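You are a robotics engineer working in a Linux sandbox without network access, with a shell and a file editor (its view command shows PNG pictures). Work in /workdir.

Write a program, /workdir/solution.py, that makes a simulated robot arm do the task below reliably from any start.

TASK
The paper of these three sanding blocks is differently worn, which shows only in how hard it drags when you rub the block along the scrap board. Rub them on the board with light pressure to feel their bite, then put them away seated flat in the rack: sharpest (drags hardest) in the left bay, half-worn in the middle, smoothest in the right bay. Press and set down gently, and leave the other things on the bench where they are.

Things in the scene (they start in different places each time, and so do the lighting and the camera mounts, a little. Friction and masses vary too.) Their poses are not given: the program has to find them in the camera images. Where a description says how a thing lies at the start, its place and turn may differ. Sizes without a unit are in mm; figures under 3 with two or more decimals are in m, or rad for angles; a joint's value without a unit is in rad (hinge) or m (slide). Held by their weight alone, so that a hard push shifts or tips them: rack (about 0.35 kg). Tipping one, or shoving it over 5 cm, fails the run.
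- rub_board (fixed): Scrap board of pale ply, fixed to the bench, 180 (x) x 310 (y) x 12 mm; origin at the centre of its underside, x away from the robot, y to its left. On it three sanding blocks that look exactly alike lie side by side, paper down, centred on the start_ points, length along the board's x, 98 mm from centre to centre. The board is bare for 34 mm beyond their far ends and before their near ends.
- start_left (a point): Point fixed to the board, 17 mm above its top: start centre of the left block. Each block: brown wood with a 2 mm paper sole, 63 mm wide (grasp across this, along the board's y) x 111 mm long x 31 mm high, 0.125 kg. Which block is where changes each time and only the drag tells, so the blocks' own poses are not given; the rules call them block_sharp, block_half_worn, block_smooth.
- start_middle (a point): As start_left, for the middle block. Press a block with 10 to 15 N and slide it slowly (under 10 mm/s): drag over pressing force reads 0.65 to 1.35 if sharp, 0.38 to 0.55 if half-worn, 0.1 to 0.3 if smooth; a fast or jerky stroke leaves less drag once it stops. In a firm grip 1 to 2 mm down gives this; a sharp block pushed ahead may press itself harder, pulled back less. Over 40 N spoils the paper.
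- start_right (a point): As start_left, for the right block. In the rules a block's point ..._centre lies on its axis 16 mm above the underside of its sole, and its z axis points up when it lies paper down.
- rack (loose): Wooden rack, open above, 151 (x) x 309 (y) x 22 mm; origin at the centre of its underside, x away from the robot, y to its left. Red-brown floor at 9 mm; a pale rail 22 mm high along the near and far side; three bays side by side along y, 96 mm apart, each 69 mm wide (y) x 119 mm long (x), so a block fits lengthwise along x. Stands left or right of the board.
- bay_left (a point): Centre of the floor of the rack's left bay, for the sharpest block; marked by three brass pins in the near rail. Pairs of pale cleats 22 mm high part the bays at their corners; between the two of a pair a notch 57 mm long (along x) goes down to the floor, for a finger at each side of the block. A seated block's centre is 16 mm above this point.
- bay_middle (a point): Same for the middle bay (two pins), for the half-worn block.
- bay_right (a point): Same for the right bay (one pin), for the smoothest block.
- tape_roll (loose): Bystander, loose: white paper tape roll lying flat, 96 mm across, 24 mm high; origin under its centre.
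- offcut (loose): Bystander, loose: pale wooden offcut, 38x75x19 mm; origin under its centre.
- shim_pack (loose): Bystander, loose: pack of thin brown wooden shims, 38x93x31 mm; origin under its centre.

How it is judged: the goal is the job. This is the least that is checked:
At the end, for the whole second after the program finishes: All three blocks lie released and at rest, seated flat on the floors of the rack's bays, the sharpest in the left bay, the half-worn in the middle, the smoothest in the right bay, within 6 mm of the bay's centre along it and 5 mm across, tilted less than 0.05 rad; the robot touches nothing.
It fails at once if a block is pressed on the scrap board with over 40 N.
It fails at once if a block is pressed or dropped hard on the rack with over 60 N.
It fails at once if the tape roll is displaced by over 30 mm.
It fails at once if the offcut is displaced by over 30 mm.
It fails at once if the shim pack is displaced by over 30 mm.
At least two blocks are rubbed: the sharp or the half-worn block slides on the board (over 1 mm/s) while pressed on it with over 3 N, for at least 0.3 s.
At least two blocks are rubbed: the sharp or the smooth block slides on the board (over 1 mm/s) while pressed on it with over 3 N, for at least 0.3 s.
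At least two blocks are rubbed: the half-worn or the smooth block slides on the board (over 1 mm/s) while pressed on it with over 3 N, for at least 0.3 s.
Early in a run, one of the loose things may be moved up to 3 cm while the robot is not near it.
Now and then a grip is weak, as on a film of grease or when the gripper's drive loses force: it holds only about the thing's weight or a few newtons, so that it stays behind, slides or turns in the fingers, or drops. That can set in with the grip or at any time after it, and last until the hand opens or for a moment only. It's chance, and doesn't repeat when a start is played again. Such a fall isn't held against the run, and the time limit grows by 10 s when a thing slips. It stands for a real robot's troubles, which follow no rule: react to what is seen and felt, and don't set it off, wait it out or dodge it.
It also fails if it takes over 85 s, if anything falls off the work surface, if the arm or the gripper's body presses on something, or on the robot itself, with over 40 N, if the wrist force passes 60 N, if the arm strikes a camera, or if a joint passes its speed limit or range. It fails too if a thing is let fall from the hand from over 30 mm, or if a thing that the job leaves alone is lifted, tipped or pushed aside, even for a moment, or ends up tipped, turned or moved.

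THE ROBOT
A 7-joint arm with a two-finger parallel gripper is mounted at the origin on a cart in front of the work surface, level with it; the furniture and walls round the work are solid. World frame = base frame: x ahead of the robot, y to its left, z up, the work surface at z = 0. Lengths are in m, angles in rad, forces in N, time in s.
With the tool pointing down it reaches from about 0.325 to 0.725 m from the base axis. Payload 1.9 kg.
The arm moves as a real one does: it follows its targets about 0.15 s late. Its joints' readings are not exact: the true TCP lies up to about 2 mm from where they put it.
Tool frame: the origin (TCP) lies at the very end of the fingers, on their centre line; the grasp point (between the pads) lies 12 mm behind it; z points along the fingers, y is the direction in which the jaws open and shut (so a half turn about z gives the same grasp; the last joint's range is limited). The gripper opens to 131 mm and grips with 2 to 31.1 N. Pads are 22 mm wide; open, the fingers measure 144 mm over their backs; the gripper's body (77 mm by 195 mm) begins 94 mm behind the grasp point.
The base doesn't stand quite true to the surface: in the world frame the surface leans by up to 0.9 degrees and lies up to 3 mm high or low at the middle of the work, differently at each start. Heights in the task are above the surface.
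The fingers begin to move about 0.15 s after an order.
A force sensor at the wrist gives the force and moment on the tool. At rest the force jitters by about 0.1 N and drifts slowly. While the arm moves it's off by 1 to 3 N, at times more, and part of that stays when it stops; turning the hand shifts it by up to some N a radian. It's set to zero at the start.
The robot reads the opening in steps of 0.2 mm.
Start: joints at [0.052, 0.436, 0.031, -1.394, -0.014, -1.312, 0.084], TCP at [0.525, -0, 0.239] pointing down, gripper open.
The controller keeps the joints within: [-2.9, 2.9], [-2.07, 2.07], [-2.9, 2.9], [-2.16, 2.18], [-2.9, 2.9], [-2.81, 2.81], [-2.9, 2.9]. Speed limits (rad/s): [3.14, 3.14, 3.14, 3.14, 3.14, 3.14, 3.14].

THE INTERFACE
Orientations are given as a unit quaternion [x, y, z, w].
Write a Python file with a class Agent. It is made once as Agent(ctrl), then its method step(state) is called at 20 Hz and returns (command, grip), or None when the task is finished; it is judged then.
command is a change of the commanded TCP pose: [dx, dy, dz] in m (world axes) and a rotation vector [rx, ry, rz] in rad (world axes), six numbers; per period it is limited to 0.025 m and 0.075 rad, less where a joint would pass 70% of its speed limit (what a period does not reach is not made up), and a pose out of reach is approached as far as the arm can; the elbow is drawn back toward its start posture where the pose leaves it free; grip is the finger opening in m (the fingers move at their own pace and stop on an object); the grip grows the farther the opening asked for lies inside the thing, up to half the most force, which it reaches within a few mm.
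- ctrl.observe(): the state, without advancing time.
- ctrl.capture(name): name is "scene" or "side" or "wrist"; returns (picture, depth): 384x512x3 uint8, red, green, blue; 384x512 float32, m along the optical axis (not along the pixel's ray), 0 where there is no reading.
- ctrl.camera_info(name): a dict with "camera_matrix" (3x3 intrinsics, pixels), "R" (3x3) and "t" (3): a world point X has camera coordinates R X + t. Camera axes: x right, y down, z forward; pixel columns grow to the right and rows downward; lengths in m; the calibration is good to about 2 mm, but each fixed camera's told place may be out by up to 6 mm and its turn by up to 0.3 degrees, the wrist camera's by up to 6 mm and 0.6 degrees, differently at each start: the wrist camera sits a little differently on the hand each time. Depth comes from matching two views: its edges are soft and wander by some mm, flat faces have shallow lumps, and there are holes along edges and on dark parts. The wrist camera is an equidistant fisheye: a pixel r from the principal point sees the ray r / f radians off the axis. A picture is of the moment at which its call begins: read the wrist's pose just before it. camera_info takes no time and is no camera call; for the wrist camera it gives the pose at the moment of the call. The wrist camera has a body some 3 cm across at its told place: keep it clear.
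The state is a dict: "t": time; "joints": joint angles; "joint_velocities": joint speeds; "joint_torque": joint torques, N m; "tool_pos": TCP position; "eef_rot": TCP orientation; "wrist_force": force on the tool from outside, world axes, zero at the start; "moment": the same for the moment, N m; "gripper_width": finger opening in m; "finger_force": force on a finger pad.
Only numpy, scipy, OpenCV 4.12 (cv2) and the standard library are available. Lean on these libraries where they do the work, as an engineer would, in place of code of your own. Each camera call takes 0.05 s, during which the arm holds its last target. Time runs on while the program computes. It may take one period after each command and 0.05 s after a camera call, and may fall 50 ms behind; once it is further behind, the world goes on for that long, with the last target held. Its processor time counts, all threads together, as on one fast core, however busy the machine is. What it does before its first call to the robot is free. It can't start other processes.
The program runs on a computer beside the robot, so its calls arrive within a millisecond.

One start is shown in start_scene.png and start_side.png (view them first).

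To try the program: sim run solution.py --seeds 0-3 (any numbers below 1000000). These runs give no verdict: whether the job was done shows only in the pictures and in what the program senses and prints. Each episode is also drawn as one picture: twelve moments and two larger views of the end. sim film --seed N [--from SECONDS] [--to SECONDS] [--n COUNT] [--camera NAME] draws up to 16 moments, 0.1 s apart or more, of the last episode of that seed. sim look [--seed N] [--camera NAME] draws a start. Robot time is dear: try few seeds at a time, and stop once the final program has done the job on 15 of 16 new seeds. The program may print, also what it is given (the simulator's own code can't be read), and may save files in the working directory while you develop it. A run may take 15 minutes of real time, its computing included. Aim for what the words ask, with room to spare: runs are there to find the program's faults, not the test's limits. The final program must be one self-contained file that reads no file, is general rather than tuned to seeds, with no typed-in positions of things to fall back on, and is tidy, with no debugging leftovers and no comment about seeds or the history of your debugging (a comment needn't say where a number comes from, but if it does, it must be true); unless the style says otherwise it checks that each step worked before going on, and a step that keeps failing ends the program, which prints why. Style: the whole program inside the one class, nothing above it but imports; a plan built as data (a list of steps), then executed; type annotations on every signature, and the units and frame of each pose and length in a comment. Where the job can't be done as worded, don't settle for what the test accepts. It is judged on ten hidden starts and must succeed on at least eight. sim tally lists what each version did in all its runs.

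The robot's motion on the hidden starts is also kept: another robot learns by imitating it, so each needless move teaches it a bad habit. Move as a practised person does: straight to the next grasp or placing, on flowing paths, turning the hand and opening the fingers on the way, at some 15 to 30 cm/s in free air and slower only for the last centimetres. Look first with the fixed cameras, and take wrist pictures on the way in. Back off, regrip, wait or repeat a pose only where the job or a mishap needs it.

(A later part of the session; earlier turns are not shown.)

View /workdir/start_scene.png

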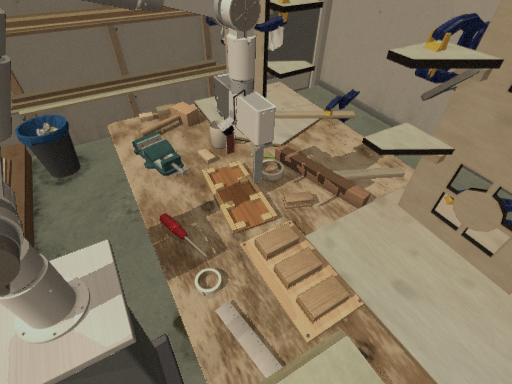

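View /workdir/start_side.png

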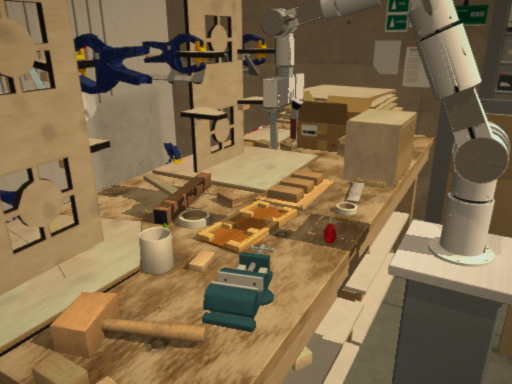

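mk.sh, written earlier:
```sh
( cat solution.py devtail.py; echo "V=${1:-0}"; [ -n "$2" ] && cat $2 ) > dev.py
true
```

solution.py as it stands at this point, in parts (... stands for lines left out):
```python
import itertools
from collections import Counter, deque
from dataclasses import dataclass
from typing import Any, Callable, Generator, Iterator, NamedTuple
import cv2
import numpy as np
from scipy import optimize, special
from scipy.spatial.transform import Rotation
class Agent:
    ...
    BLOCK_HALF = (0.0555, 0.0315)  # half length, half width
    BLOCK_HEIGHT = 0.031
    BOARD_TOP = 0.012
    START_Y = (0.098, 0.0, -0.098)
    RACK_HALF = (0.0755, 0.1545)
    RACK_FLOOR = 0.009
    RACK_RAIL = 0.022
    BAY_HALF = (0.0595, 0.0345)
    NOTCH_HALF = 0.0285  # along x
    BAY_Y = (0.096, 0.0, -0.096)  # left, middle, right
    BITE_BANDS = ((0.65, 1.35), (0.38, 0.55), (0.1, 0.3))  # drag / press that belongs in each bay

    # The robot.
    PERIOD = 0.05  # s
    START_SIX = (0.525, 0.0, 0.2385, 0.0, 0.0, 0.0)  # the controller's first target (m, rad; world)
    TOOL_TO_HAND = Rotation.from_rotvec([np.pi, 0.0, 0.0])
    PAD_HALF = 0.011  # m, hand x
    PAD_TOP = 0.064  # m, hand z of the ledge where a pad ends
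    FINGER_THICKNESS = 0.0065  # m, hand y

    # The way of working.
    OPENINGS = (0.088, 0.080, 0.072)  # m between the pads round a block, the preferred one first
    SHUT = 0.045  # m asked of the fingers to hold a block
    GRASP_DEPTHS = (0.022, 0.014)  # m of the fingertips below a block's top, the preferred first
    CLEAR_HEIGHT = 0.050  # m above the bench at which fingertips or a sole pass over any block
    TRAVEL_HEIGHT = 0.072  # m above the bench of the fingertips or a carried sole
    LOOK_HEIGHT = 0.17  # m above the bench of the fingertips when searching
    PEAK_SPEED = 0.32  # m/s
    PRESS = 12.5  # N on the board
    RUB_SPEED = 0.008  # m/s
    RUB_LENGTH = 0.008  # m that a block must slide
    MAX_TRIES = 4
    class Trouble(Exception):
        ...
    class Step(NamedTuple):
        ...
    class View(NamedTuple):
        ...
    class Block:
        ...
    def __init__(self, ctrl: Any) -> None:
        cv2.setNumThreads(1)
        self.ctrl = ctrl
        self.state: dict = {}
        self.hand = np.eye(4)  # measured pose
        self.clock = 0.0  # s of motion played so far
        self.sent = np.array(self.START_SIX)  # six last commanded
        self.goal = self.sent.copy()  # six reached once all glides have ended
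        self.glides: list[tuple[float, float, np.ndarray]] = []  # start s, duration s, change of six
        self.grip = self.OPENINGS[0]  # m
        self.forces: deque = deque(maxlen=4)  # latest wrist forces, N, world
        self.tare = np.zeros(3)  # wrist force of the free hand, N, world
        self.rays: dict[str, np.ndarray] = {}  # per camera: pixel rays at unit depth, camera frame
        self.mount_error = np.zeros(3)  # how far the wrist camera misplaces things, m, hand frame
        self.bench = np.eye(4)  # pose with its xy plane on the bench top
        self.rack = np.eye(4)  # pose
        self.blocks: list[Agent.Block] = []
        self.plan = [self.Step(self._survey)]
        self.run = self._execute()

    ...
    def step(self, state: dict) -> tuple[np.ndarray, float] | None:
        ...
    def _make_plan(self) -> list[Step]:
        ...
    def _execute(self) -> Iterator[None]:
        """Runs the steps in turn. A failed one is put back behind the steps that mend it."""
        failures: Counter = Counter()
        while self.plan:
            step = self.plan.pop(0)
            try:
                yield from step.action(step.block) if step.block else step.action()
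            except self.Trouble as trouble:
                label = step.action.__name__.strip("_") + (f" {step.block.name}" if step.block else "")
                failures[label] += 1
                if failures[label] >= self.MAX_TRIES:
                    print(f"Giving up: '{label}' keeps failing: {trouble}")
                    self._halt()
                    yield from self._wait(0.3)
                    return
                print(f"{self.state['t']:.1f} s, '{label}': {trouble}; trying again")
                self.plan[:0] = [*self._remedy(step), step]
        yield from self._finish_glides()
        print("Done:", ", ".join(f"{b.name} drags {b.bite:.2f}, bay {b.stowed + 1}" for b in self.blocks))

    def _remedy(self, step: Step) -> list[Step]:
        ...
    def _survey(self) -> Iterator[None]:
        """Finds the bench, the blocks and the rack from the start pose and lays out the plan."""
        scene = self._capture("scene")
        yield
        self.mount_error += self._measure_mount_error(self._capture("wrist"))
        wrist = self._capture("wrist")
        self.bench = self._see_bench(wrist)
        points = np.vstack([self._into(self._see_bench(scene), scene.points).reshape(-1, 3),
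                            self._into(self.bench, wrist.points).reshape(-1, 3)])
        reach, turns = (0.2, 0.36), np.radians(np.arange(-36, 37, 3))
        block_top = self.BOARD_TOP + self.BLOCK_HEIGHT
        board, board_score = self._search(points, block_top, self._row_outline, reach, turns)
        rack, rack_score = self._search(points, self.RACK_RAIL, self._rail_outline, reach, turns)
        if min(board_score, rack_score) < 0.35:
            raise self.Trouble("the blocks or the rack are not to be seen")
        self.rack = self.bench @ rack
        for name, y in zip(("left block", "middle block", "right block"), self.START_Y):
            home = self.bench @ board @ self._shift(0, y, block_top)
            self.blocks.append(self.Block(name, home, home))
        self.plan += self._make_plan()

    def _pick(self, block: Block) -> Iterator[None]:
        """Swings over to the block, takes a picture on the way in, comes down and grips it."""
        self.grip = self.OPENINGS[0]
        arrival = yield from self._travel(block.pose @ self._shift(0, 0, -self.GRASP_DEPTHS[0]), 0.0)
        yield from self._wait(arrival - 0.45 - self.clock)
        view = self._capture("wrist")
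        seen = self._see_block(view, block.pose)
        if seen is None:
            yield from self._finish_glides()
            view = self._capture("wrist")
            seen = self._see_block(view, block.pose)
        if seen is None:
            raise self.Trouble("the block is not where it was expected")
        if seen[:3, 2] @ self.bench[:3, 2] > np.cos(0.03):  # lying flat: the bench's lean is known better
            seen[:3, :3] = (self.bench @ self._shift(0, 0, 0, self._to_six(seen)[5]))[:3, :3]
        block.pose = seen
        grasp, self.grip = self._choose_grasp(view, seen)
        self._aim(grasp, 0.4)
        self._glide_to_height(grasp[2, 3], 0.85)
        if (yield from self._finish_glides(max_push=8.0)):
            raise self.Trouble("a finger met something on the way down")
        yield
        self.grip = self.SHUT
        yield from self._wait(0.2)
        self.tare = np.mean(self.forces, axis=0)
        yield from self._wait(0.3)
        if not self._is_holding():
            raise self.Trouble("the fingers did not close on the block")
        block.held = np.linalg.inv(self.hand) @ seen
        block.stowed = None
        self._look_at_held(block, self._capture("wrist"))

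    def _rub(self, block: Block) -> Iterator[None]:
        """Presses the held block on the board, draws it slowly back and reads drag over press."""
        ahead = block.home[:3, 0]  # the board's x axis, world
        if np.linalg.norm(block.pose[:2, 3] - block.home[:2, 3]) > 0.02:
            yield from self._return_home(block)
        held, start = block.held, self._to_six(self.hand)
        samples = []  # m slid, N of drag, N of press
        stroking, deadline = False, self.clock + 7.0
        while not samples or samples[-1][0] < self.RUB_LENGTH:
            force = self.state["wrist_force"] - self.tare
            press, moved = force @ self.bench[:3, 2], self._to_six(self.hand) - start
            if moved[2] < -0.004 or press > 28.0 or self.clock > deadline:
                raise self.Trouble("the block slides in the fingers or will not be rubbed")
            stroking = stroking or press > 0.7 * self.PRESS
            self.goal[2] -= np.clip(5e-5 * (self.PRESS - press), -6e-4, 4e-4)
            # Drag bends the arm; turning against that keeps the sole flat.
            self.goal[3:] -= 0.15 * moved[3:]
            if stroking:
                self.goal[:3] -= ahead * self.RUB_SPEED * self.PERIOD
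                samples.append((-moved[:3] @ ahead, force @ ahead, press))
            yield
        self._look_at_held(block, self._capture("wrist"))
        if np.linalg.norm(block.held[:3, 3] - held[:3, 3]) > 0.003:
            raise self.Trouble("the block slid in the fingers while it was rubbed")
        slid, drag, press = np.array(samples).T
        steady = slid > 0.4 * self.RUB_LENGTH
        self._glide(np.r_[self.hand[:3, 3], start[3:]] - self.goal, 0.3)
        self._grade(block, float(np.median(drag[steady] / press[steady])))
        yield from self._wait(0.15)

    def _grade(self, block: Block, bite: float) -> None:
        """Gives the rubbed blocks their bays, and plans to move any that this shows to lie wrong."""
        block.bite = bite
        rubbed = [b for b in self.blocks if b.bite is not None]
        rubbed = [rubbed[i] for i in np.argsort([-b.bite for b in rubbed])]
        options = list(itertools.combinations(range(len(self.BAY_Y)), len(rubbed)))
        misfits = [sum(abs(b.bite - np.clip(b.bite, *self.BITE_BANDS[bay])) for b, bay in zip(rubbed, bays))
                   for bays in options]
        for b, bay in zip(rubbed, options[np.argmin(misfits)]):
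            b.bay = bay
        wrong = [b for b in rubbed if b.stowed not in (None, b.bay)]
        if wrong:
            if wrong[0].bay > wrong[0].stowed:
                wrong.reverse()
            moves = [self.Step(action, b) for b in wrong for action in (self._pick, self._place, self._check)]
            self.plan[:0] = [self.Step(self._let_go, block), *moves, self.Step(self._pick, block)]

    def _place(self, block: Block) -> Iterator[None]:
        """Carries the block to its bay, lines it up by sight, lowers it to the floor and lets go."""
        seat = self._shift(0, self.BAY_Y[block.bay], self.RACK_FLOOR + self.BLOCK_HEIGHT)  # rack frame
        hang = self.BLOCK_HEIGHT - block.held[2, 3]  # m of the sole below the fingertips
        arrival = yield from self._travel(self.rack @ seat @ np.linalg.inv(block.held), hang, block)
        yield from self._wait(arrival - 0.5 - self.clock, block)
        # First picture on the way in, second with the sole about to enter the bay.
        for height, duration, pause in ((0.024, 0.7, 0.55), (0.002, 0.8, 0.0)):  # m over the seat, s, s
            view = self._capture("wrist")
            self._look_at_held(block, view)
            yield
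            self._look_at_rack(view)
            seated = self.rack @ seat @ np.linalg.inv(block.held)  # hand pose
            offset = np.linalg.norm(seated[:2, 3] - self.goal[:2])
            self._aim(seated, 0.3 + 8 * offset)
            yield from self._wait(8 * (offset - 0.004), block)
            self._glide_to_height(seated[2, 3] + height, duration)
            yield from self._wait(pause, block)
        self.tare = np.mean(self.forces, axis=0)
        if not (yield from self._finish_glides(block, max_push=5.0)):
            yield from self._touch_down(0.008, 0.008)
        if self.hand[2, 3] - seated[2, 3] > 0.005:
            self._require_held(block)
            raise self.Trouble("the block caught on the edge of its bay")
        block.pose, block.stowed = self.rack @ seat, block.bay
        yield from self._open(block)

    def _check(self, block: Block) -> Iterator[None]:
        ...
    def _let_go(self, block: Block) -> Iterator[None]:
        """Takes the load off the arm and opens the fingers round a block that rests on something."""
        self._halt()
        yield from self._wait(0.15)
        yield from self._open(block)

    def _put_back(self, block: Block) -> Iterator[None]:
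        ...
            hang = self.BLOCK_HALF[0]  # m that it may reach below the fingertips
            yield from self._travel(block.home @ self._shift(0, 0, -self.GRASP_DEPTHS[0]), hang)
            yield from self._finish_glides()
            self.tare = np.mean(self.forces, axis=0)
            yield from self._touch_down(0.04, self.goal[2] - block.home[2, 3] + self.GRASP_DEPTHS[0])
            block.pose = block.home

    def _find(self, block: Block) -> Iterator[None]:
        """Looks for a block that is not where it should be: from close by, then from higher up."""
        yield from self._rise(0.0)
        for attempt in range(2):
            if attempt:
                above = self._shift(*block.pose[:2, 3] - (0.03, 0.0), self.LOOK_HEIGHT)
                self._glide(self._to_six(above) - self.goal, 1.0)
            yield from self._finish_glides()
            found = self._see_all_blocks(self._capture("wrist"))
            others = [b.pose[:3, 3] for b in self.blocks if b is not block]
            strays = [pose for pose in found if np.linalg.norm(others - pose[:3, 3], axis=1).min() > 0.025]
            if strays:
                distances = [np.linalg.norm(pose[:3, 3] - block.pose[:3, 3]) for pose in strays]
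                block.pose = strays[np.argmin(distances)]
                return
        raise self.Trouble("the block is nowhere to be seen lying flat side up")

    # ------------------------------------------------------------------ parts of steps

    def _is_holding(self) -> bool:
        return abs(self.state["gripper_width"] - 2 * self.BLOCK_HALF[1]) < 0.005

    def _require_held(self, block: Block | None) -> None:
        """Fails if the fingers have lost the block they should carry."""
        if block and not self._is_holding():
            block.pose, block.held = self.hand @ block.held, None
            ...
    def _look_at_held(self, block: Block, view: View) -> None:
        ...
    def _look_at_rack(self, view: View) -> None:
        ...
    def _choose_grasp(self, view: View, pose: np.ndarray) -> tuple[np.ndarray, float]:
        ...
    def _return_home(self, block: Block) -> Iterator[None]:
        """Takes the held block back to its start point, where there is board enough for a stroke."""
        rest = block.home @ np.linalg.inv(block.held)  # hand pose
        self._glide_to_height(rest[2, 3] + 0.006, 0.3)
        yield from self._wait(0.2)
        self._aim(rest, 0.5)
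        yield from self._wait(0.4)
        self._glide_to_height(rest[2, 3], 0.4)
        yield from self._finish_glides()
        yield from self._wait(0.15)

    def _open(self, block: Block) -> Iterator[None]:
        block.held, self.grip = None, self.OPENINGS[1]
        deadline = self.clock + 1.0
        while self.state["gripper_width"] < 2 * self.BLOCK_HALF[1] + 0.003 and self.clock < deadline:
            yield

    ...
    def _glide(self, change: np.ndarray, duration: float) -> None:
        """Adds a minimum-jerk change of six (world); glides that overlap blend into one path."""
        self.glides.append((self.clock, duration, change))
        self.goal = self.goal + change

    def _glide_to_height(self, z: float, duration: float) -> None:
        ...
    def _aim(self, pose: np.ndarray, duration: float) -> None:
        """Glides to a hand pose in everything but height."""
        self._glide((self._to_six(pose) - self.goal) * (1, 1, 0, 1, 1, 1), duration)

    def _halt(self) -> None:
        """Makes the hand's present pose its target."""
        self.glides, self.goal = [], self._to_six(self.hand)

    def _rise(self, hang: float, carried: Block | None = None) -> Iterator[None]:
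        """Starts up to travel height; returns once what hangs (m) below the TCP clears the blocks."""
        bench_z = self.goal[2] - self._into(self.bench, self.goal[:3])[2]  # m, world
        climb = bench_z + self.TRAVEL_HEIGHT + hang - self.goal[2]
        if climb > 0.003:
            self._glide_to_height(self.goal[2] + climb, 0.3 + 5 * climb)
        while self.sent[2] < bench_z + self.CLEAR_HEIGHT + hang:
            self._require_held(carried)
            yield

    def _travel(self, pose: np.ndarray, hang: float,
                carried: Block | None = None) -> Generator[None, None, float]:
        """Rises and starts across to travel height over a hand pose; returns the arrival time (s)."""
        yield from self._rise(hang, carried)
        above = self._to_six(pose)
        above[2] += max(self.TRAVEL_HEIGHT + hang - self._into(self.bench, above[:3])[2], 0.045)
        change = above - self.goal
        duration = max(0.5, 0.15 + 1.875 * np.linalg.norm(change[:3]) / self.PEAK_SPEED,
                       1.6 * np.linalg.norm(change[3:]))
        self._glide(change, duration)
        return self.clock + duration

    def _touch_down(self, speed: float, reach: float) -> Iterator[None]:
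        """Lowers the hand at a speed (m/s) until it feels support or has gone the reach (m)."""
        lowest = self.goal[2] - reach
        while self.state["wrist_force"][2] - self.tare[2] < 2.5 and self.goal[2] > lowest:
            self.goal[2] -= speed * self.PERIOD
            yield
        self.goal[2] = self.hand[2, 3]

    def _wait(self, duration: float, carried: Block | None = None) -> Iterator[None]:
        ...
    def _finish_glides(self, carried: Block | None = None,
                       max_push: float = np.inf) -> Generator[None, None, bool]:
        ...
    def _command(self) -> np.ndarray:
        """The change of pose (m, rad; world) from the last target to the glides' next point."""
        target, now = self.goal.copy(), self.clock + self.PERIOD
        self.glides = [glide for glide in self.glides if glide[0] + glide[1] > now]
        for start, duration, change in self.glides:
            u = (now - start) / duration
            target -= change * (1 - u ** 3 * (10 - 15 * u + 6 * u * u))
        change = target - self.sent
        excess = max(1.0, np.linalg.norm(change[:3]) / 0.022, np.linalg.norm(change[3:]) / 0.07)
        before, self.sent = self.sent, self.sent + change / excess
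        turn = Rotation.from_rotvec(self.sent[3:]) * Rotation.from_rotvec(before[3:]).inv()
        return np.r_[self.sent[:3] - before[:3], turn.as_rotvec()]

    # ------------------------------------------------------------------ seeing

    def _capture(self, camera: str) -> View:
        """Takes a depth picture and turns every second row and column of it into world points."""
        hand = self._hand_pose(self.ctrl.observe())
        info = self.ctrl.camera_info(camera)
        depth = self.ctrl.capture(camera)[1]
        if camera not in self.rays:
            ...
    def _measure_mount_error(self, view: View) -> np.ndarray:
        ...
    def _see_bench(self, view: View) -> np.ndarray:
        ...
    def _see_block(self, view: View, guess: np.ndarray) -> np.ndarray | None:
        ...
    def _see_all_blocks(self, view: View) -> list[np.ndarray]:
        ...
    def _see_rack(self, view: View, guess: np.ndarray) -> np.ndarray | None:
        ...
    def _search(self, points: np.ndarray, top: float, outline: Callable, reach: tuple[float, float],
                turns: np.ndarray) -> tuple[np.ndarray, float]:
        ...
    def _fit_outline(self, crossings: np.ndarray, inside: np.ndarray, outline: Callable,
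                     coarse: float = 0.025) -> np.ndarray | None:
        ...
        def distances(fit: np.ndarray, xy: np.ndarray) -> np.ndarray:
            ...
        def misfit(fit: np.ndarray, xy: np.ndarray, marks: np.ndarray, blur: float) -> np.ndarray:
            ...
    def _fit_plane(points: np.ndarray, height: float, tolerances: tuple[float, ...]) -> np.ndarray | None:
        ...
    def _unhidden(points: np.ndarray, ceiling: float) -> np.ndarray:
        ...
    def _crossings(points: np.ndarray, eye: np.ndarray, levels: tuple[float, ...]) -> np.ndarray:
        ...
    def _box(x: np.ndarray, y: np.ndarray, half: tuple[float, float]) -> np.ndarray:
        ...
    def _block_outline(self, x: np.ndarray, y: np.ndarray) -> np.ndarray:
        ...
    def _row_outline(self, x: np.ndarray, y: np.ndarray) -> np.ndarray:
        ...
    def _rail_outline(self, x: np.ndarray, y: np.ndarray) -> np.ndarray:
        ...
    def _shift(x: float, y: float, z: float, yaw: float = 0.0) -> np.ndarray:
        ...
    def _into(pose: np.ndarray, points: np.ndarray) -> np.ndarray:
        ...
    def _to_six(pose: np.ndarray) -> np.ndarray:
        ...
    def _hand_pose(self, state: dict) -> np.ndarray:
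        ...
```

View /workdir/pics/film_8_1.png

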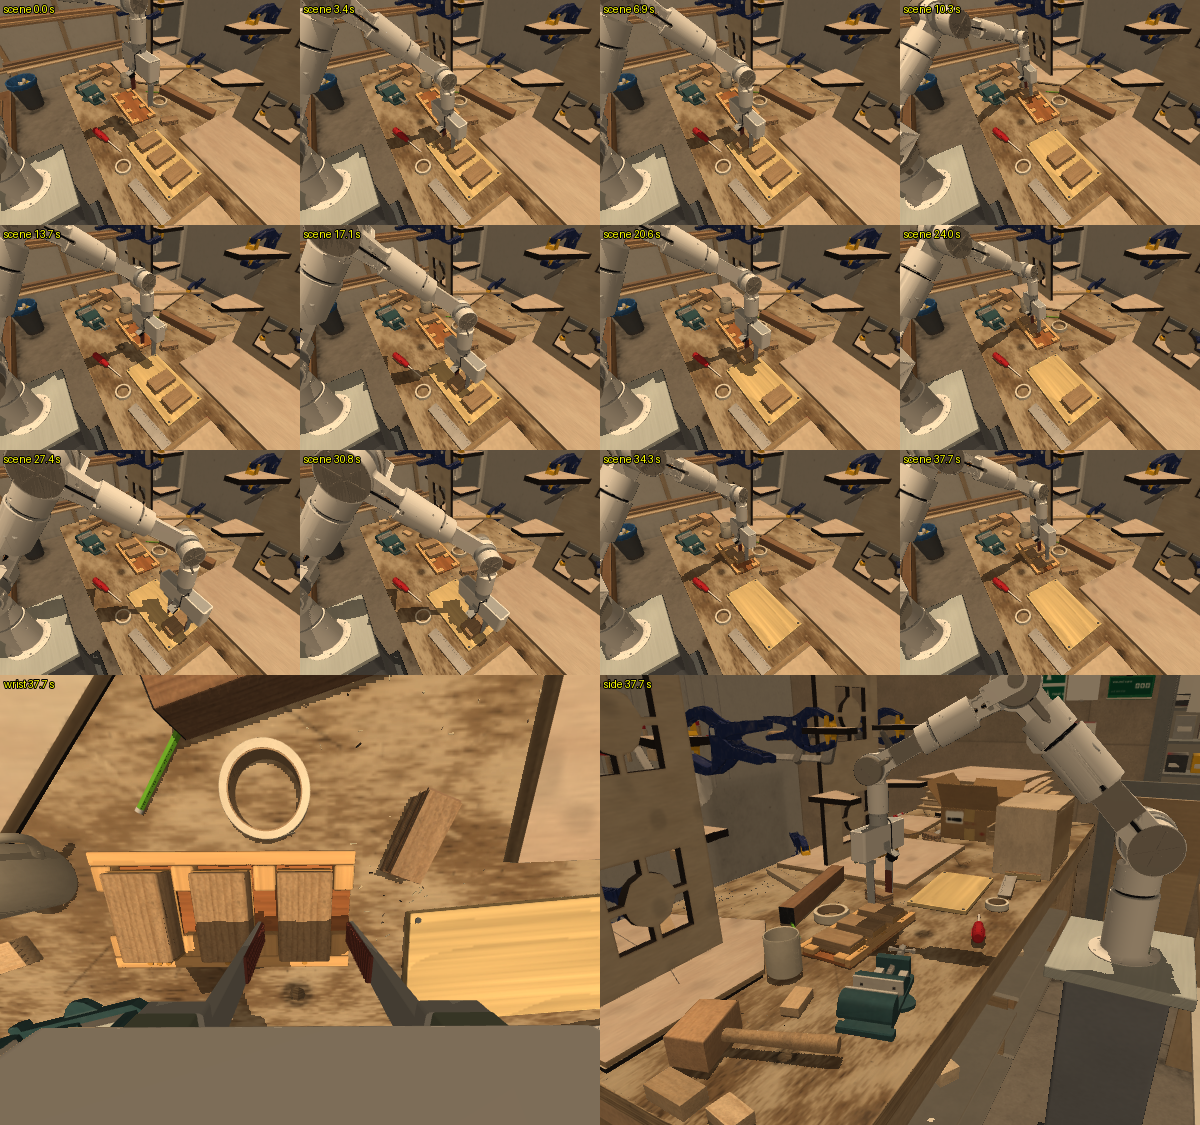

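```bash
cd /workdir; cat > exp.py <<'E'
A1=Agent
class Agent(A1):
    def _rub(s,b):
        ahead=b.home[:3,0];start=s._to_six(s.hand);res=[]
        for sign,v,L in ((-1,.008,.007),(1,.008,.007),(-1,.004,.004)):
            x0=s.hand[:3,3]@ahead;S=[];go=False;hold=0
            while hold<12:
                f=s.state['wrist_force']-s.tare;p=f@s.bench[:3,2];m=s._to_six(s.hand)-start
                go=go or p>9
                d=sign*(s.hand[:3,3]@ahead-x0)
                if d>L or hold: hold+=1
                if not hold:
                    s.goal[2]-=np.clip(5e-5*(12.5-p),-6e-4,4e-4);s.goal[3:]-=.15*m[3:]
                    if go: s.goal[:3]+=sign*ahead*(v if d>.0005 else .01)*.05
                S.append((d,f@ahead,p,hold,s.state['t']))
                if p>30: raise s.Trouble('x')
                yield
            S=np.array(S);m=(S[:,0]>.4*L)&(S[:,3]==0);h=S[:,3]>7
            r=np.median(S[m,1]/S[m,2]);res.append(r)
            s.P(b.name,sign,v,'moving %.3f (%.1f/%.1f) rest %.3f'%(r,S[m,1].mean(),S[m,2].mean(),np.mean(S[h,1]/S[h,2])))
        s._look_at_held(b,s._capture('wrist'))
        s._glide(np.r_[s.hand[:3,3],start[3:]]-s.goal,.3);s._grade(b,(res[0]-res[1])/2);yield from s._wait(.2)
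E
sh mk.sh 0 exp.py; sim run dev.py --seeds 1-4
```

```text
seed 1: ran (60.6 s)
  peaks (forces smoothed over 0.04 s; joint_speed as a share of its limit): {'wrist_N': 20.47, 'joint_speed': 0.19}
  printed:
    id 2578924
       [0.10] mount [-3.   3.7  1.3] rack [577.  232.   -0.2  -0.4  17.2 -52.4] board [ 509.7 -176.    43.9    0.5   17.2   52.4]
       [6.35] left block -1 0.008 moving 0.911 (12.0/12.9) rest 0.962
       [10.45] left block 1 0.008 moving -0.738 (-4.8/6.5) rest -0.002
       [15.00] left block -1 0.004 moving 0.927 (11.6/12.5) rest 0.971
       [15.00] bite left block 0.824
       [20.45] seat err [-0.5 -0.1  0.5  0.6 -0.3  3.5]
       [27.95] middle block -1 0.008 moving 0.572 (7.5/12.8) rest 0.650
       [31.45] middle block 1 0.008 moving -0.564 (-6.0/10.5) rest -0.525
       [35.40] middle block -1 0.004 moving 0.601 (7.7/12.8) rest 0.594
       [35.40] bite middle block 0.568
       [40.55] seat err [-0.  -0.   0.5  0.1  0.4 -4.3]
       [47.70] right block -1 0.008 moving 0.383 (4.5/11.7) rest 0.374
       [50.60] right block 1 0.008 moving -0.363 (-4.0/10.9) rest -0.378
       [54.00] right block -1 0.004 moving 0.364 (4.7/13.0) rest 0.366
       [54.00] bite right block 0.373
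       [59.15] seat err [-0.3  0.   0.5 -1.3  0.6 -2.7]
    Done: left block drags 0.82, bay 1, middle block drags 0.57, bay 2, right block drags 0.37, bay 3
seed 2: ran (79.95 s)
  peaks (forces smoothed over 0.04 s; joint_speed as a share of its limit): {'wrist_N': 22.26, 'joint_speed': 0.19}
  printed:
    id 5653017
       [0.10] mount [-5.2 -1.1 -0.1] rack [ 541.  -212.    -3.4    4.2   -0.7 -104.7] board [ 541.   171.8   41.2    4.2   -0.6 -157.1]
       [5.40] right block -1 0.008 moving 0.392 (4.7/12.2) rest 0.393
       [8.20] right block 1 0.008 moving -0.425 (-4.9/11.4) rest -0.413
       [11.45] right block -1 0.004 moving 0.363 (4.4/12.1) rest 0.384
       [11.45] bite right block 0.408
       [16.10] seat err [-0.3 -0.2  0.6 -0.6  0.1 -7.2]
       [23.05] middle block -1 0.008 moving 0.077 (1.0/12.7) rest 0.061
       [24.80] middle block 1 0.008 moving -0.039 (-0.5/12.5) rest -0.029
       [26.40] middle block -1 0.004 moving 0.043 (0.5/12.5) rest 0.073
       [26.40] held False [ 3.9 -0.1 30.8  1.   2.8 -4.5] ff 6.5
    26.4 s, 'rub middle block': the block has shifted in the fingers; trying again
       [32.90] middle block -1 0.008 moving 0.932 (12.0/12.8) rest 0.928
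       [37.10] middle block 1 0.008 moving -1.680 (-9.5/5.6) rest -0.008
       [42.05] middle block -1 0.004 moving 0.969 (11.8/12.3) rest 0.956
       [42.05] bite middle block 1.306
       [46.50] seat err [-0.4 -0.4  0.6 -1.5  0.5 -4. ]
       [53.25] left block -1 0.008 moving 0.612 (7.2/11.9) rest 0.593
       [56.55] left block 1 0.008 moving -0.598 (-5.4/9.5) rest -0.597
       [60.60] left block -1 0.004 moving 0.641 (7.6/12.0) rest 0.541
       [60.60] bite left block 0.605
       [68.65] seat err [-0.3 -0.5  0.6  0.6  0.5 -4.5]
       [78.50] seat err [-0.6 -0.5  0.5 -1.8  1.3 -3.8]
    Done: left block drags 0.61, bay 2, middle block drags 1.31, bay 1, right block drags 0.41, bay 3
seed 3: stopped at 85.00 s: out of time (85.0 s)
  peaks (forces smoothed over 0.04 s; joint_speed as a share of its limit): {'wrist_N': 20.79, 'joint_speed': 0.2}
  printed:
    numpy/_core/fromnumeric.py:3860: RuntimeWarning: Mean of empty slice.
      return _methods._mean(a, axis=axis, dtype=dtype,
    numpy/_core/_methods.py:144: RuntimeWarning: invalid value encountered in scalar divide
      ret = ret.dtype.type(ret / rcount)
    /workdir/dev.py:769: RuntimeWarning: Mean of empty slice.
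      s.P(b.name,sign,v,'moving %.3f (%.1f/%.1f) rest %.3f'%(r,S[m,1].mean(),S[m,2].mean(),np.mean(S[h,1]/S[h,2])))
    id 3002064
       [0.10] mount [-0.2 -0.3  3.2] rack [ 549.   168.    -2.2    7.8   -9.5 -104.7] board [ 532.6 -212.3   37.9    7.2   -9.8    0. ]
       [6.35] left block -1 0.008 moving 0.808 (11.6/14.1) rest 0.938
       [10.35] left block 1 0.008 moving nan (nan/nan) rest 0.116
       [14.90] left block -1 0.004 moving 0.876 (11.1/12.9) rest 0.890
       [14.90] bite left block nan
       [20.10] seat err [-0.5  0.2  0.5  1.8  1.7 -0.6]
       [26.90] middle block -1 0.008 moving 0.346 (4.2/12.0) rest 0.342
       [29.70] middle block 1 0.008 moving -0.368 (-4.3/11.7) rest -0.392
       [32.95] middle block -1 0.004 moving 0.342 (4.2/12.4) rest 0.307
       [32.95] bite middle block 0.357
       [41.05] seat err [-0.5  0.2  0.5  1.4 -1.3 -0.5]
       [49.80] seat err [-0.4  0.2  0.5  0.2  0.3 -1.6]
       [57.65] right block -1 0.008 moving 0.561 (7.2/12.7) rest 0.559
       [61.00] right block 1 0.008 moving -0.591 (-5.8/10.0) rest -0.593
       [64.85] right block -1 0.004 moving 0.565 (7.1/12.7) rest 0.560
       [64.85] bite right block 0.576
       [72.90] seat err [-0.5 -0.3  0.5  1.2  0.9 -2.5]
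       [78.35] seat err [-0.2  0.4  0.4  2.4 -0.4 -3.9]
seed 4: ran (71.05 s)
  peaks (forces smoothed over 0.04 s; joint_speed as a share of its limit): {'wrist_N': 22.11, 'joint_speed': 0.22}
  printed:
    numpy/_core/fromnumeric.py:3860: RuntimeWarning: Mean of empty slice.
      return _methods._mean(a, axis=axis, dtype=dtype,
    numpy/_core/_methods.py:144: RuntimeWarning: invalid value encountered in scalar divide
      ret = ret.dtype.type(ret / rcount)
    /workdir/dev.py:769: RuntimeWarning: Mean of empty slice.
      s.P(b.name,sign,v,'moving %.3f (%.1f/%.1f) rest %.3f'%(r,S[m,1].mean(),S[m,2].mean(),np.mean(S[h,1]/S[h,2])))
    id 3058796
       [0.10] mount [ 0.7 -0.4 -3.9] rack [ 545.  -244.     3.9   -3.    14.2 -104.7] board [469.6 112.1  47.2  -0.4  14.5 261.8]
       [5.85] right block -1 0.008 moving 0.597 (8.0/13.2) rest 0.644
       [9.45] right block 1 0.008 moving -0.625 (-7.6/12.3) rest -0.661
       [13.50] right block -1 0.004 moving 0.646 (8.2/12.9) rest 0.600
       [13.50] bite right block 0.611
       [17.50] seat err [-0.8  0.1  0.5  0.2 -0.1  2.5]
       [24.55] middle block -1 0.008 moving 0.953 (12.9/13.3) rest 0.972
       [28.80] middle block 1 0.008 moving nan (nan/nan) rest 0.008
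       [33.30] middle block -1 0.004 moving 0.953 (12.4/12.8) rest 0.944
       [33.30] bite middle block nan
       [38.25] seat err [-0.4  0.1  0.5 -0.8  0.5 -0.4]
       [45.50] left block -1 0.008 moving 0.399 (5.3/13.4) rest 0.383
       [48.35] left block 1 0.008 moving -0.429 (-5.3/12.2) rest -0.405
       [51.70] left block -1 0.004 moving 0.409 (5.1/12.4) rest 0.441
       [51.70] bite left block 0.414
       [59.75] seat err [-0.4 -0.3  0.5 -2.2 -0.1 -6.5]
       [69.60] seat err [-0.9  0.3  0.5 -1.6 -0.   0.5]
    Done: left block drags 0.41, bay 2, middle block drags nan, bay 3, right block drags 0.61, bay 1
seed 1 drawn, picture: /workdir/pics/film_12_1.png
seed 2 drawn, picture: /workdir/pics/film_12_2.png
seed 3 drawn, picture: /workdir/pics/film_12_3.png
seed 4 drawn, picture: /workdir/pics/film_12_4.png
4 run
```

```bash
cd /workdir; python3 - <<'E'
s=open('solution.py').read()
def R(a,b):
    global s
    assert s.count(a)==1,(s.count(a),a)
    s=s.replace(a,b)
def between(a,b,new):
    global s
    i=s.index(a);j=s.index(b,i);s=s[:i]+new+s[j:]
R("""    BITE_BANDS = ((0.65, 1.35), (0.38, 0.55), (0.1, 0.3))  # drag / press that belongs in each bay
""","""    # Drag / press that this arm typically reads for each bay's block. It only suggests a bay
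    # until all three are rubbed; then their ranking alone decides.
    TYPICAL_BITES = (0.92, 0.59, 0.38)
""")
R("""    FINGER_THICKNESS = 0.0065  # m, hand y
""","""    FINGER_THICKNESS = 0.0065  # m, hand y
    BEND_LIFT = 0.18  # m that the hand tends to rise per m that drag bends the arm
""")
between("    CLEAR_HEIGHT =","    PRESS =","""    SWING_HEIGHT = 0.034  # m above the bench at which rising fingertips or a sole may start sideways
    TRAVEL_HEIGHT = 0.062  # m above the bench of the fingertips or a carried sole
    LOOK_HEIGHT = 0.17  # m, world z of the TCP when searching
    CRUISE_SPEED = 0.27  # m/s
    RAMP_TIME = 0.5  # s that a long glide takes to gather speed, and to lose it
""")
R("""                    self._halt()
                    yield from self._wait(0.3)
                    return""","""                    yield from self._stop()
                    return""")
R("""        self.mount_error += self._measure_mount_error(self._capture("wrist"))
        wrist = self._capture("wrist")
""","""        self.mount_error += self._measure_mount_error(self._capture("wrist"))
        yield
        wrist = self._capture("wrist")
""")
R("""        self.grip = self.OPENINGS[0]
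        arrival""","""        if self._is_in_place(block):
            return
        self.grip = self.OPENINGS[0]
        arrival""")
R("""        self._aim(grasp, 0.4)
        self._glide_to_height(grasp[2, 3], 0.85)
""","""        yield from self._line_up(grasp)
        self._glide_to_height(grasp[2, 3], 0.6 + 3 * abs(self.goal[2] - grasp[2, 3]))
""")
R("""        yield from self._wait(0.3)
        if not self._is_holding():""","""        deadline = self.clock + 0.8
        while self.state["finger_force"] < 10.0 and self.clock < deadline:
            yield
        if not self._is_holding():""")
R("block.home[:2, 3]) > 0.02:","block.home[:2, 3]) > 0.015:")
R("""            if stroking:
                self.goal[:3] -= ahead * self.RUB_SPEED * self.PERIOD
                samples.append((-moved[:3] @ ahead, force @ ahead, press))
""","""            if stroking:
                slid, pull = -moved[:3] @ ahead, self.RUB_SPEED * self.PERIOD  # m
                bend = max(0.0, pull - (slid - samples[-1][0] if samples else 0.0))  # m, this period
                self.goal[:3] -= pull * ahead + (0.0, 0.0, self.BEND_LIFT * bend)
                samples.append((slid, force @ ahead, press))
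""")
R("held[:3, 3]) > 0.003:","held[:3, 3]) > 0.0025:")
R("""        self._glide(np.r_[self.hand[:3, 3], start[3:]] - self.goal, 0.3)
        self._grade(block, float(np.median(drag[steady] / press[steady])))
        yield from self._wait(0.15)
""","""        self._grade(block, float(np.median(drag[steady] / np.maximum(press[steady], 1.0))))
        yield from self._unload()
""")
between("        misfits = [sum(","        for b, bay in zip(rubbed, options","""        roots = np.sqrt(np.maximum([b.bite for b in rubbed], 0.0))
        misfits = [np.sum((roots - np.sqrt(np.take(self.TYPICAL_BITES, bays))) ** 2) for bays in options]
""")
between('        seat = self._shift(0, self.BAY_Y[block.bay], self.RACK_FLOOR + self.BLOCK_HEIGHT)  # rack','    def _find(','''        if self._is_in_place(block):
            return
        yield from self._carry(block, self._seat(block))
        # One picture on the way in, another as the sole nears the rails.
        for height, duration, pause in ((0.024, 0.6, 0.3), (0.001, 0.9, 0.0)):  # m over the seat, s, s
            view = self._capture("wrist")
            self._look_at_held(block, view)
            yield
            self._look_at_rack(view)
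            seated = self._seat(block) @ np.linalg.inv(block.held)  # hand pose
            yield from self._line_up(seated, block)
            self._glide_to_height(seated[2, 3] + height, duration)
            yield from self._wait(pause, block)
        self.tare = np.mean(self.forces, axis=0)
        if not (yield from self._finish_glides(block, max_push=5.0)):
            yield from self._touch_down(speed=0.008, reach=0.007, push=2.5)
        self._require_held(block)
        if self.hand[2, 3] - seated[2, 3] > 0.005:
            raise self.Trouble("the block caught on the edge of its bay")
        block.pose, block.stowed = self._seat(block), block.bay
        yield from self._open(block)

    def _check(self, block: Block) -> Iterator[None]:
        """Lifts the hand off the rack and sees that the block lies seated in its bay."""
        yield from self._rise(0.0)
        view = self._capture("wrist")
        seen = self._see_block(view, block.pose)
        if seen is None:
            raise self.Trouble("the block is not in its bay")
        block.pose = seen
        yield
        self._look_at_rack(view)
        if not self._looks_seated(block):
            raise self.Trouble("the block is not seated")

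    def _let_go(self, block: Block) -> Iterator[None]:
        """Takes the load off the arm and opens the fingers round a block that rests on something."""
        yield from self._unload()
        yield from self._open(block)

    def _put_back(self, block: Block) -> Iterator[None]:
        """Stops; a block that still hangs askew in the fingers is set down on its start point."""
        yield from self._stop()
        if self._is_holding():
            rest = block.home @ self._shift(0, 0, -self.GRASP_DEPTHS[0])  # hand pose
            yield from self._travel(rest, hang=0.04)
            yield from self._finish_glides()
            self.tare = np.mean(self.forces, axis=0)
            yield from self._touch_down(speed=0.04, reach=self.goal[2] - rest[2, 3], push=5.0)
            block.pose = block.home

''')
R("""            found = self._see_all_blocks(self._capture("wrist"))
""","""            view = self._capture("wrist")
            found = self._see_all_blocks(view)
""")
R("""                block.pose = strays[np.argmin(distances)]
                return
""","""                block.pose = strays[np.argmin(distances)]
                block.stowed = block.bay if block.bay is not None and self._looks_seated(block) else None
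                return
""")
R("""            view = self._capture("wrist")
            found = self._see_all_blocks(view)
""","""            found = self._see_all_blocks(self._capture("wrist"))
""")
R("""    def _is_holding(self) -> bool:
""",'''    def _seat(self, block: Block) -> np.ndarray:
        """The block's pose when it is seated in the middle of its bay."""
        return self.rack @ self._shift(0, self.BAY_Y[block.bay], self.RACK_FLOOR + self.BLOCK_HEIGHT)

    def _looks_seated(self, block: Block) -> bool:
        error = np.abs(self._to_six(np.linalg.inv(self._seat(block)) @ block.pose))  # m, rad; bay frame
        return bool(np.all(error < (0.006, 0.005, 0.003, 0.04, 0.04, 0.1)))

    @staticmethod
    def _is_in_place(block: Block) -> bool:
        return block.stowed is not None and block.stowed == block.bay

    def _is_holding(self) -> bool:
''')
between("        rest = block.home @ np.linalg.inv(block.held)  # hand pose","    def _open(",'''        yield from self._carry(block, block.home)
        rest_z = (block.home @ np.linalg.inv(block.held))[2, 3]  # m, world
        self._glide_to_height(rest_z, 1.2)
        yield from self._finish_glides(block, max_push=5.0)
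        yield from self._wait(0.15, block)
        self._look_at_held(block, self._capture("wrist"))

    def _carry(self, block: Block, pose: np.ndarray) -> Iterator[None]:
        """Carries the held block to travel height over a pose; returns as the hand slows down."""
        hang = self.BLOCK_HEIGHT - block.held[2, 3]  # m of the sole below the fingertips
        arrival = yield from self._travel(pose @ np.linalg.inv(block.held), hang, block)
        yield from self._wait(arrival - 0.4 - self.clock, block)

''')
R("Adds a minimum-jerk change","Adds a smooth change")
between("    def _aim(","    def _rise(",'''    def _line_up(self, pose: np.ndarray, carried: Block | None = None) -> Iterator[None]:
        """Glides to a hand pose in all but height; returns once the descent may set in."""
        change = (self._to_six(pose) - self.goal) * (1, 1, 0, 1, 1, 1)
        offset = np.linalg.norm(change[:2]) + self.BLOCK_HALF[0] * np.linalg.norm(change[3:])  # m
        self._glide(change, 0.3 + 8 * offset)
        yield from self._wait(8 * (offset - 0.006), carried)

    def _stop(self) -> Iterator[None]:
        """Drops the glides and lets the arm come to rest at its last target."""
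        self.glides, self.goal = [], self.sent.copy()
        yield from self._wait(0.3)

    def _unload(self) -> Iterator[None]:
        """Eases the target to where the hand is, so that the bent arm does not spring away."""
        self._glide(self._to_six(self.hand) - self.goal, 0.3)
        yield from self._wait(0.2)

''')
R("returns once what hangs (m) below the TCP clears the blocks.","returns once what hangs (m) below the TCP may go sideways.")
R("self.CLEAR_HEIGHT","self.SWING_HEIGHT")
R("0.3 + 5 * climb","0.35 + 5 * climb")
R("""        duration = max(0.5, 0.15 + 1.875 * np.linalg.norm(change[:3]) / self.PEAK_SPEED,
                       1.6 * np.linalg.norm(change[3:]))
""","""        duration = self.RAMP_TIME + max(np.linalg.norm(change[:3]) / self.CRUISE_SPEED,
                                        np.linalg.norm(change[3:]) / self.TURN_SPEED)
""")
R("""    RAMP_TIME =""","""    TURN_SPEED = 0.9  # rad/s
    RAMP_TIME =""")
R('''speed: float, reach: float) -> Iterator[None]:
        """Lowers the hand at a speed (m/s) until it feels support or has gone the reach (m)."""''','''speed: float, reach: float, push: float) -> Iterator[None]:
        """Lowers the hand at a speed (m/s) until it feels a push (N) or has gone the reach (m)."""''')
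R("self.tare[2] < 2.5 and","self.tare[2] < push and")
R("""                self._halt()
                return True""","""                self.glides, self.goal = [], self._to_six(self.hand)
                return True""")
R("""            u = (now - start) / duration
            target -= change * (1 - u ** 3 * (10 - 15 * u + 6 * u * u))
""","""            target -= change * (1 - self._progress(now - start, duration))
""")
R("""    # ------------------------------------------------------------------ seeing
""",'''    def _progress(self, time: float, duration: float) -> float:
        """The share of a glide done after a time (s): even speed between two cosine ramps."""
        ramp = min(self.RAMP_TIME, duration / 2)
        up, down = min(time, ramp), max(time - duration + ramp, 0.0)  # s spent on each ramp
        gained, lost = ((t - ramp / np.pi * np.sin(np.pi * t / ramp)) / 2 for t in (up, down))
        return (gained + time - up - lost) / (duration - ramp)

    # ------------------------------------------------------------------ seeing
''')
open('solution.py','w').write(s)
E
sh mk.sh 0; sim run dev.py --seeds 2-7
```

```text
seed 2: ran (39.8 s)
  peaks (forces smoothed over 0.04 s; joint_speed as a share of its limit): {'wrist_N': 19.83, 'joint_speed': 0.19}
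  printed:
    id 3063149
       [0.20] mount [-5.2 -1.1 -0.1] rack [ 541.  -212.    -3.4    4.3   -0.7 -104.7] board [ 541.   171.8   41.2    4.3   -0.5 -157.1]
    2.8 s, 'rub right block': the block slides in the fingers or will not be rubbed; trying again
    7.2 s, 'rub right block': the block slides in the fingers or will not be rubbed; trying again
       [12.25] bite right block 0.393
       [16.75] seat err [ 0.  -0.5  0.6 -1.8 -0.6 -4.4]
       [23.80] bite middle block 0.91
       [27.70] seat err [-0.4 -0.3  0.6 -0.2  0.3  2.1]
       [33.65] bite left block 0.588
       [38.25] seat err [-0.4 -0.3  0.5 -1.8  0.4 -0.9]
    Done: left block drags 0.59, bay 2, middle block drags 0.91, bay 1, right block drags 0.39, bay 3
seed 3: ran (35.5 s)
  peaks (forces smoothed over 0.04 s; joint_speed as a share of its limit): {'wrist_N': 19.83, 'joint_speed': 0.19}
  printed:
    id 7863964
       [0.20] mount [-0.2 -0.3  3.2] rack [ 549.   168.    -2.2    7.6   -9.5 -104.7] board [ 532.6 -212.3   37.9    7.1   -9.9    0. ]
       [6.35] bite left block 0.937
       [10.85] seat err [-0.1  0.8  0.5 -0.5  0.3 -0.1]
       [16.60] bite middle block 0.348
       [20.50] seat err [-0.1 -0.4  0.5 -1.4 -0.1  2.4]
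    23.8 s, 'rub right block': the block slides in the fingers or will not be rubbed; trying again
       [29.35] bite right block 0.573
       [33.95] seat err [-0.1  0.2  0.5 -1.7 -1.2  1.7]
    Done: left block drags 0.94, bay 1, middle block drags 0.35, bay 3, right block drags 0.57, bay 2
seed 4: ran (32.85 s)
  peaks (forces smoothed over 0.04 s; joint_speed as a share of its limit): {'wrist_N': 20.16, 'joint_speed': 0.24}
  printed:
    id 2487427
       [0.20] mount [ 0.7 -0.4 -3.9] rack [ 545.  -244.     3.9   -3.    14.1 -104.7] board [469.6 112.1  47.2  -0.3  14.5 261.8]
       [5.60] bite right block 0.614
       [9.65] seat err [-0.5  0.   0.5 -1.2 -0.1 -2.6]
       [16.65] bite middle block 0.938
       [20.65] seat err [-0.1  0.6  0.5 -1.7 -0.1 -2. ]
       [26.40] bite left block 0.391
       [31.30] seat err [-0.5 -0.9  0.5  0.   1.1 -0. ]
    Done: left block drags 0.39, bay 3, middle block drags 0.94, bay 1, right block drags 0.61, bay 2
seed 5: ran (32.0 s)
  peaks (forces smoothed over 0.04 s; joint_speed as a share of its limit): {'wrist_N': 20.6, 'joint_speed': 0.18}
  printed:
    id 3092652
       [0.20] mount [ 3.3 -1.9 -1.9] rack [ 577.   128.    -2.4   10.5    2.4 -104.7] board [ 529.1 -216.4   37.    10.6    2.1  -52.4]
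       [5.55] bite left block 0.636
       [9.50] seat err [-0.  -0.3  0.6 -1.2  0.9 -1.2]
       [14.85] bite middle block 0.426
       [18.70] seat err [ 0.2 -0.8  0.6 -1.3  0.9 -0.3]
       [25.55] bite right block 1.057
       [30.45] seat err [ 0.1 -0.5  0.6 -1.1  1.3  2.6]
    Done: left block drags 0.64, bay 2, middle block drags 0.43, bay 3, right block drags 1.06, bay 1
seed 6: ran (32.5 s)
  peaks (forces smoothed over 0.04 s; joint_speed as a share of its limit): {'wrist_N': 18.71, 'joint_speed': 0.17}
  printed:
    id 5119023
       [0.20] mount [-1.1 -2.   4.1] rack [ 569.  -208.     0.8    4.    15.9  -52.4] board [557.7 167.8  45.7   7.3  14.8 366.5]
       [5.25] bite right block 0.374
       [9.65] seat err [-0.  -0.4  0.5  1.  -0.6  2. ]
       [16.70] bite middle block 0.891
       [20.45] seat err [ 0.1 -0.4  0.6  2.1  0.3  1.5]
       [26.45] bite left block 0.549
       [30.95] seat err [-0.  -0.3  0.6 -0.8 -0.2 -1.1]
    Done: left block drags 0.55, bay 2, middle block drags 0.89, bay 1, right block drags 0.37, bay 3
seed 7: ran (32.05 s)
  peaks (forces smoothed over 0.04 s; joint_speed as a share of its limit): {'wrist_N': 17.28, 'joint_speed': 0.16}
  printed:
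    id 8959853
       [0.20] mount [-0.9  1.3  0.5] rack [557.  172.    1.2   8.4   0.9  52.4] board [ 541.  -204.4   41.1    8.4    1.3  -52.4]
       [6.15] bite left block 0.919
       [10.50] seat err [-0.4 -0.3  0.6  1.   0.2  0.1]
       [16.20] bite middle block 0.342
       [20.10] seat err [-0.5 -0.4  0.6 -2.1  0.3 -2.7]
       [25.90] bite right block 0.567
       [30.50] seat err [-0.3 -0.4  0.6  1.6  0.4 -0.2]
    Done: left block drags 0.92, bay 1, middle block drags 0.34, bay 3, right block drags 0.57, bay 2
seed 2 drawn, picture: /workdir/pics/film_18_2.png
seed 3 drawn, picture: /workdir/pics/film_18_3.png
seed 4 drawn, picture: /workdir/pics/film_18_4.png
seed 5 drawn, picture: /workdir/pics/film_18_5.png
seed 6 drawn, picture: /workdir/pics/film_18_6.png
seed 7 drawn, picture: /workdir/pics/film_18_7.png
6 run
```

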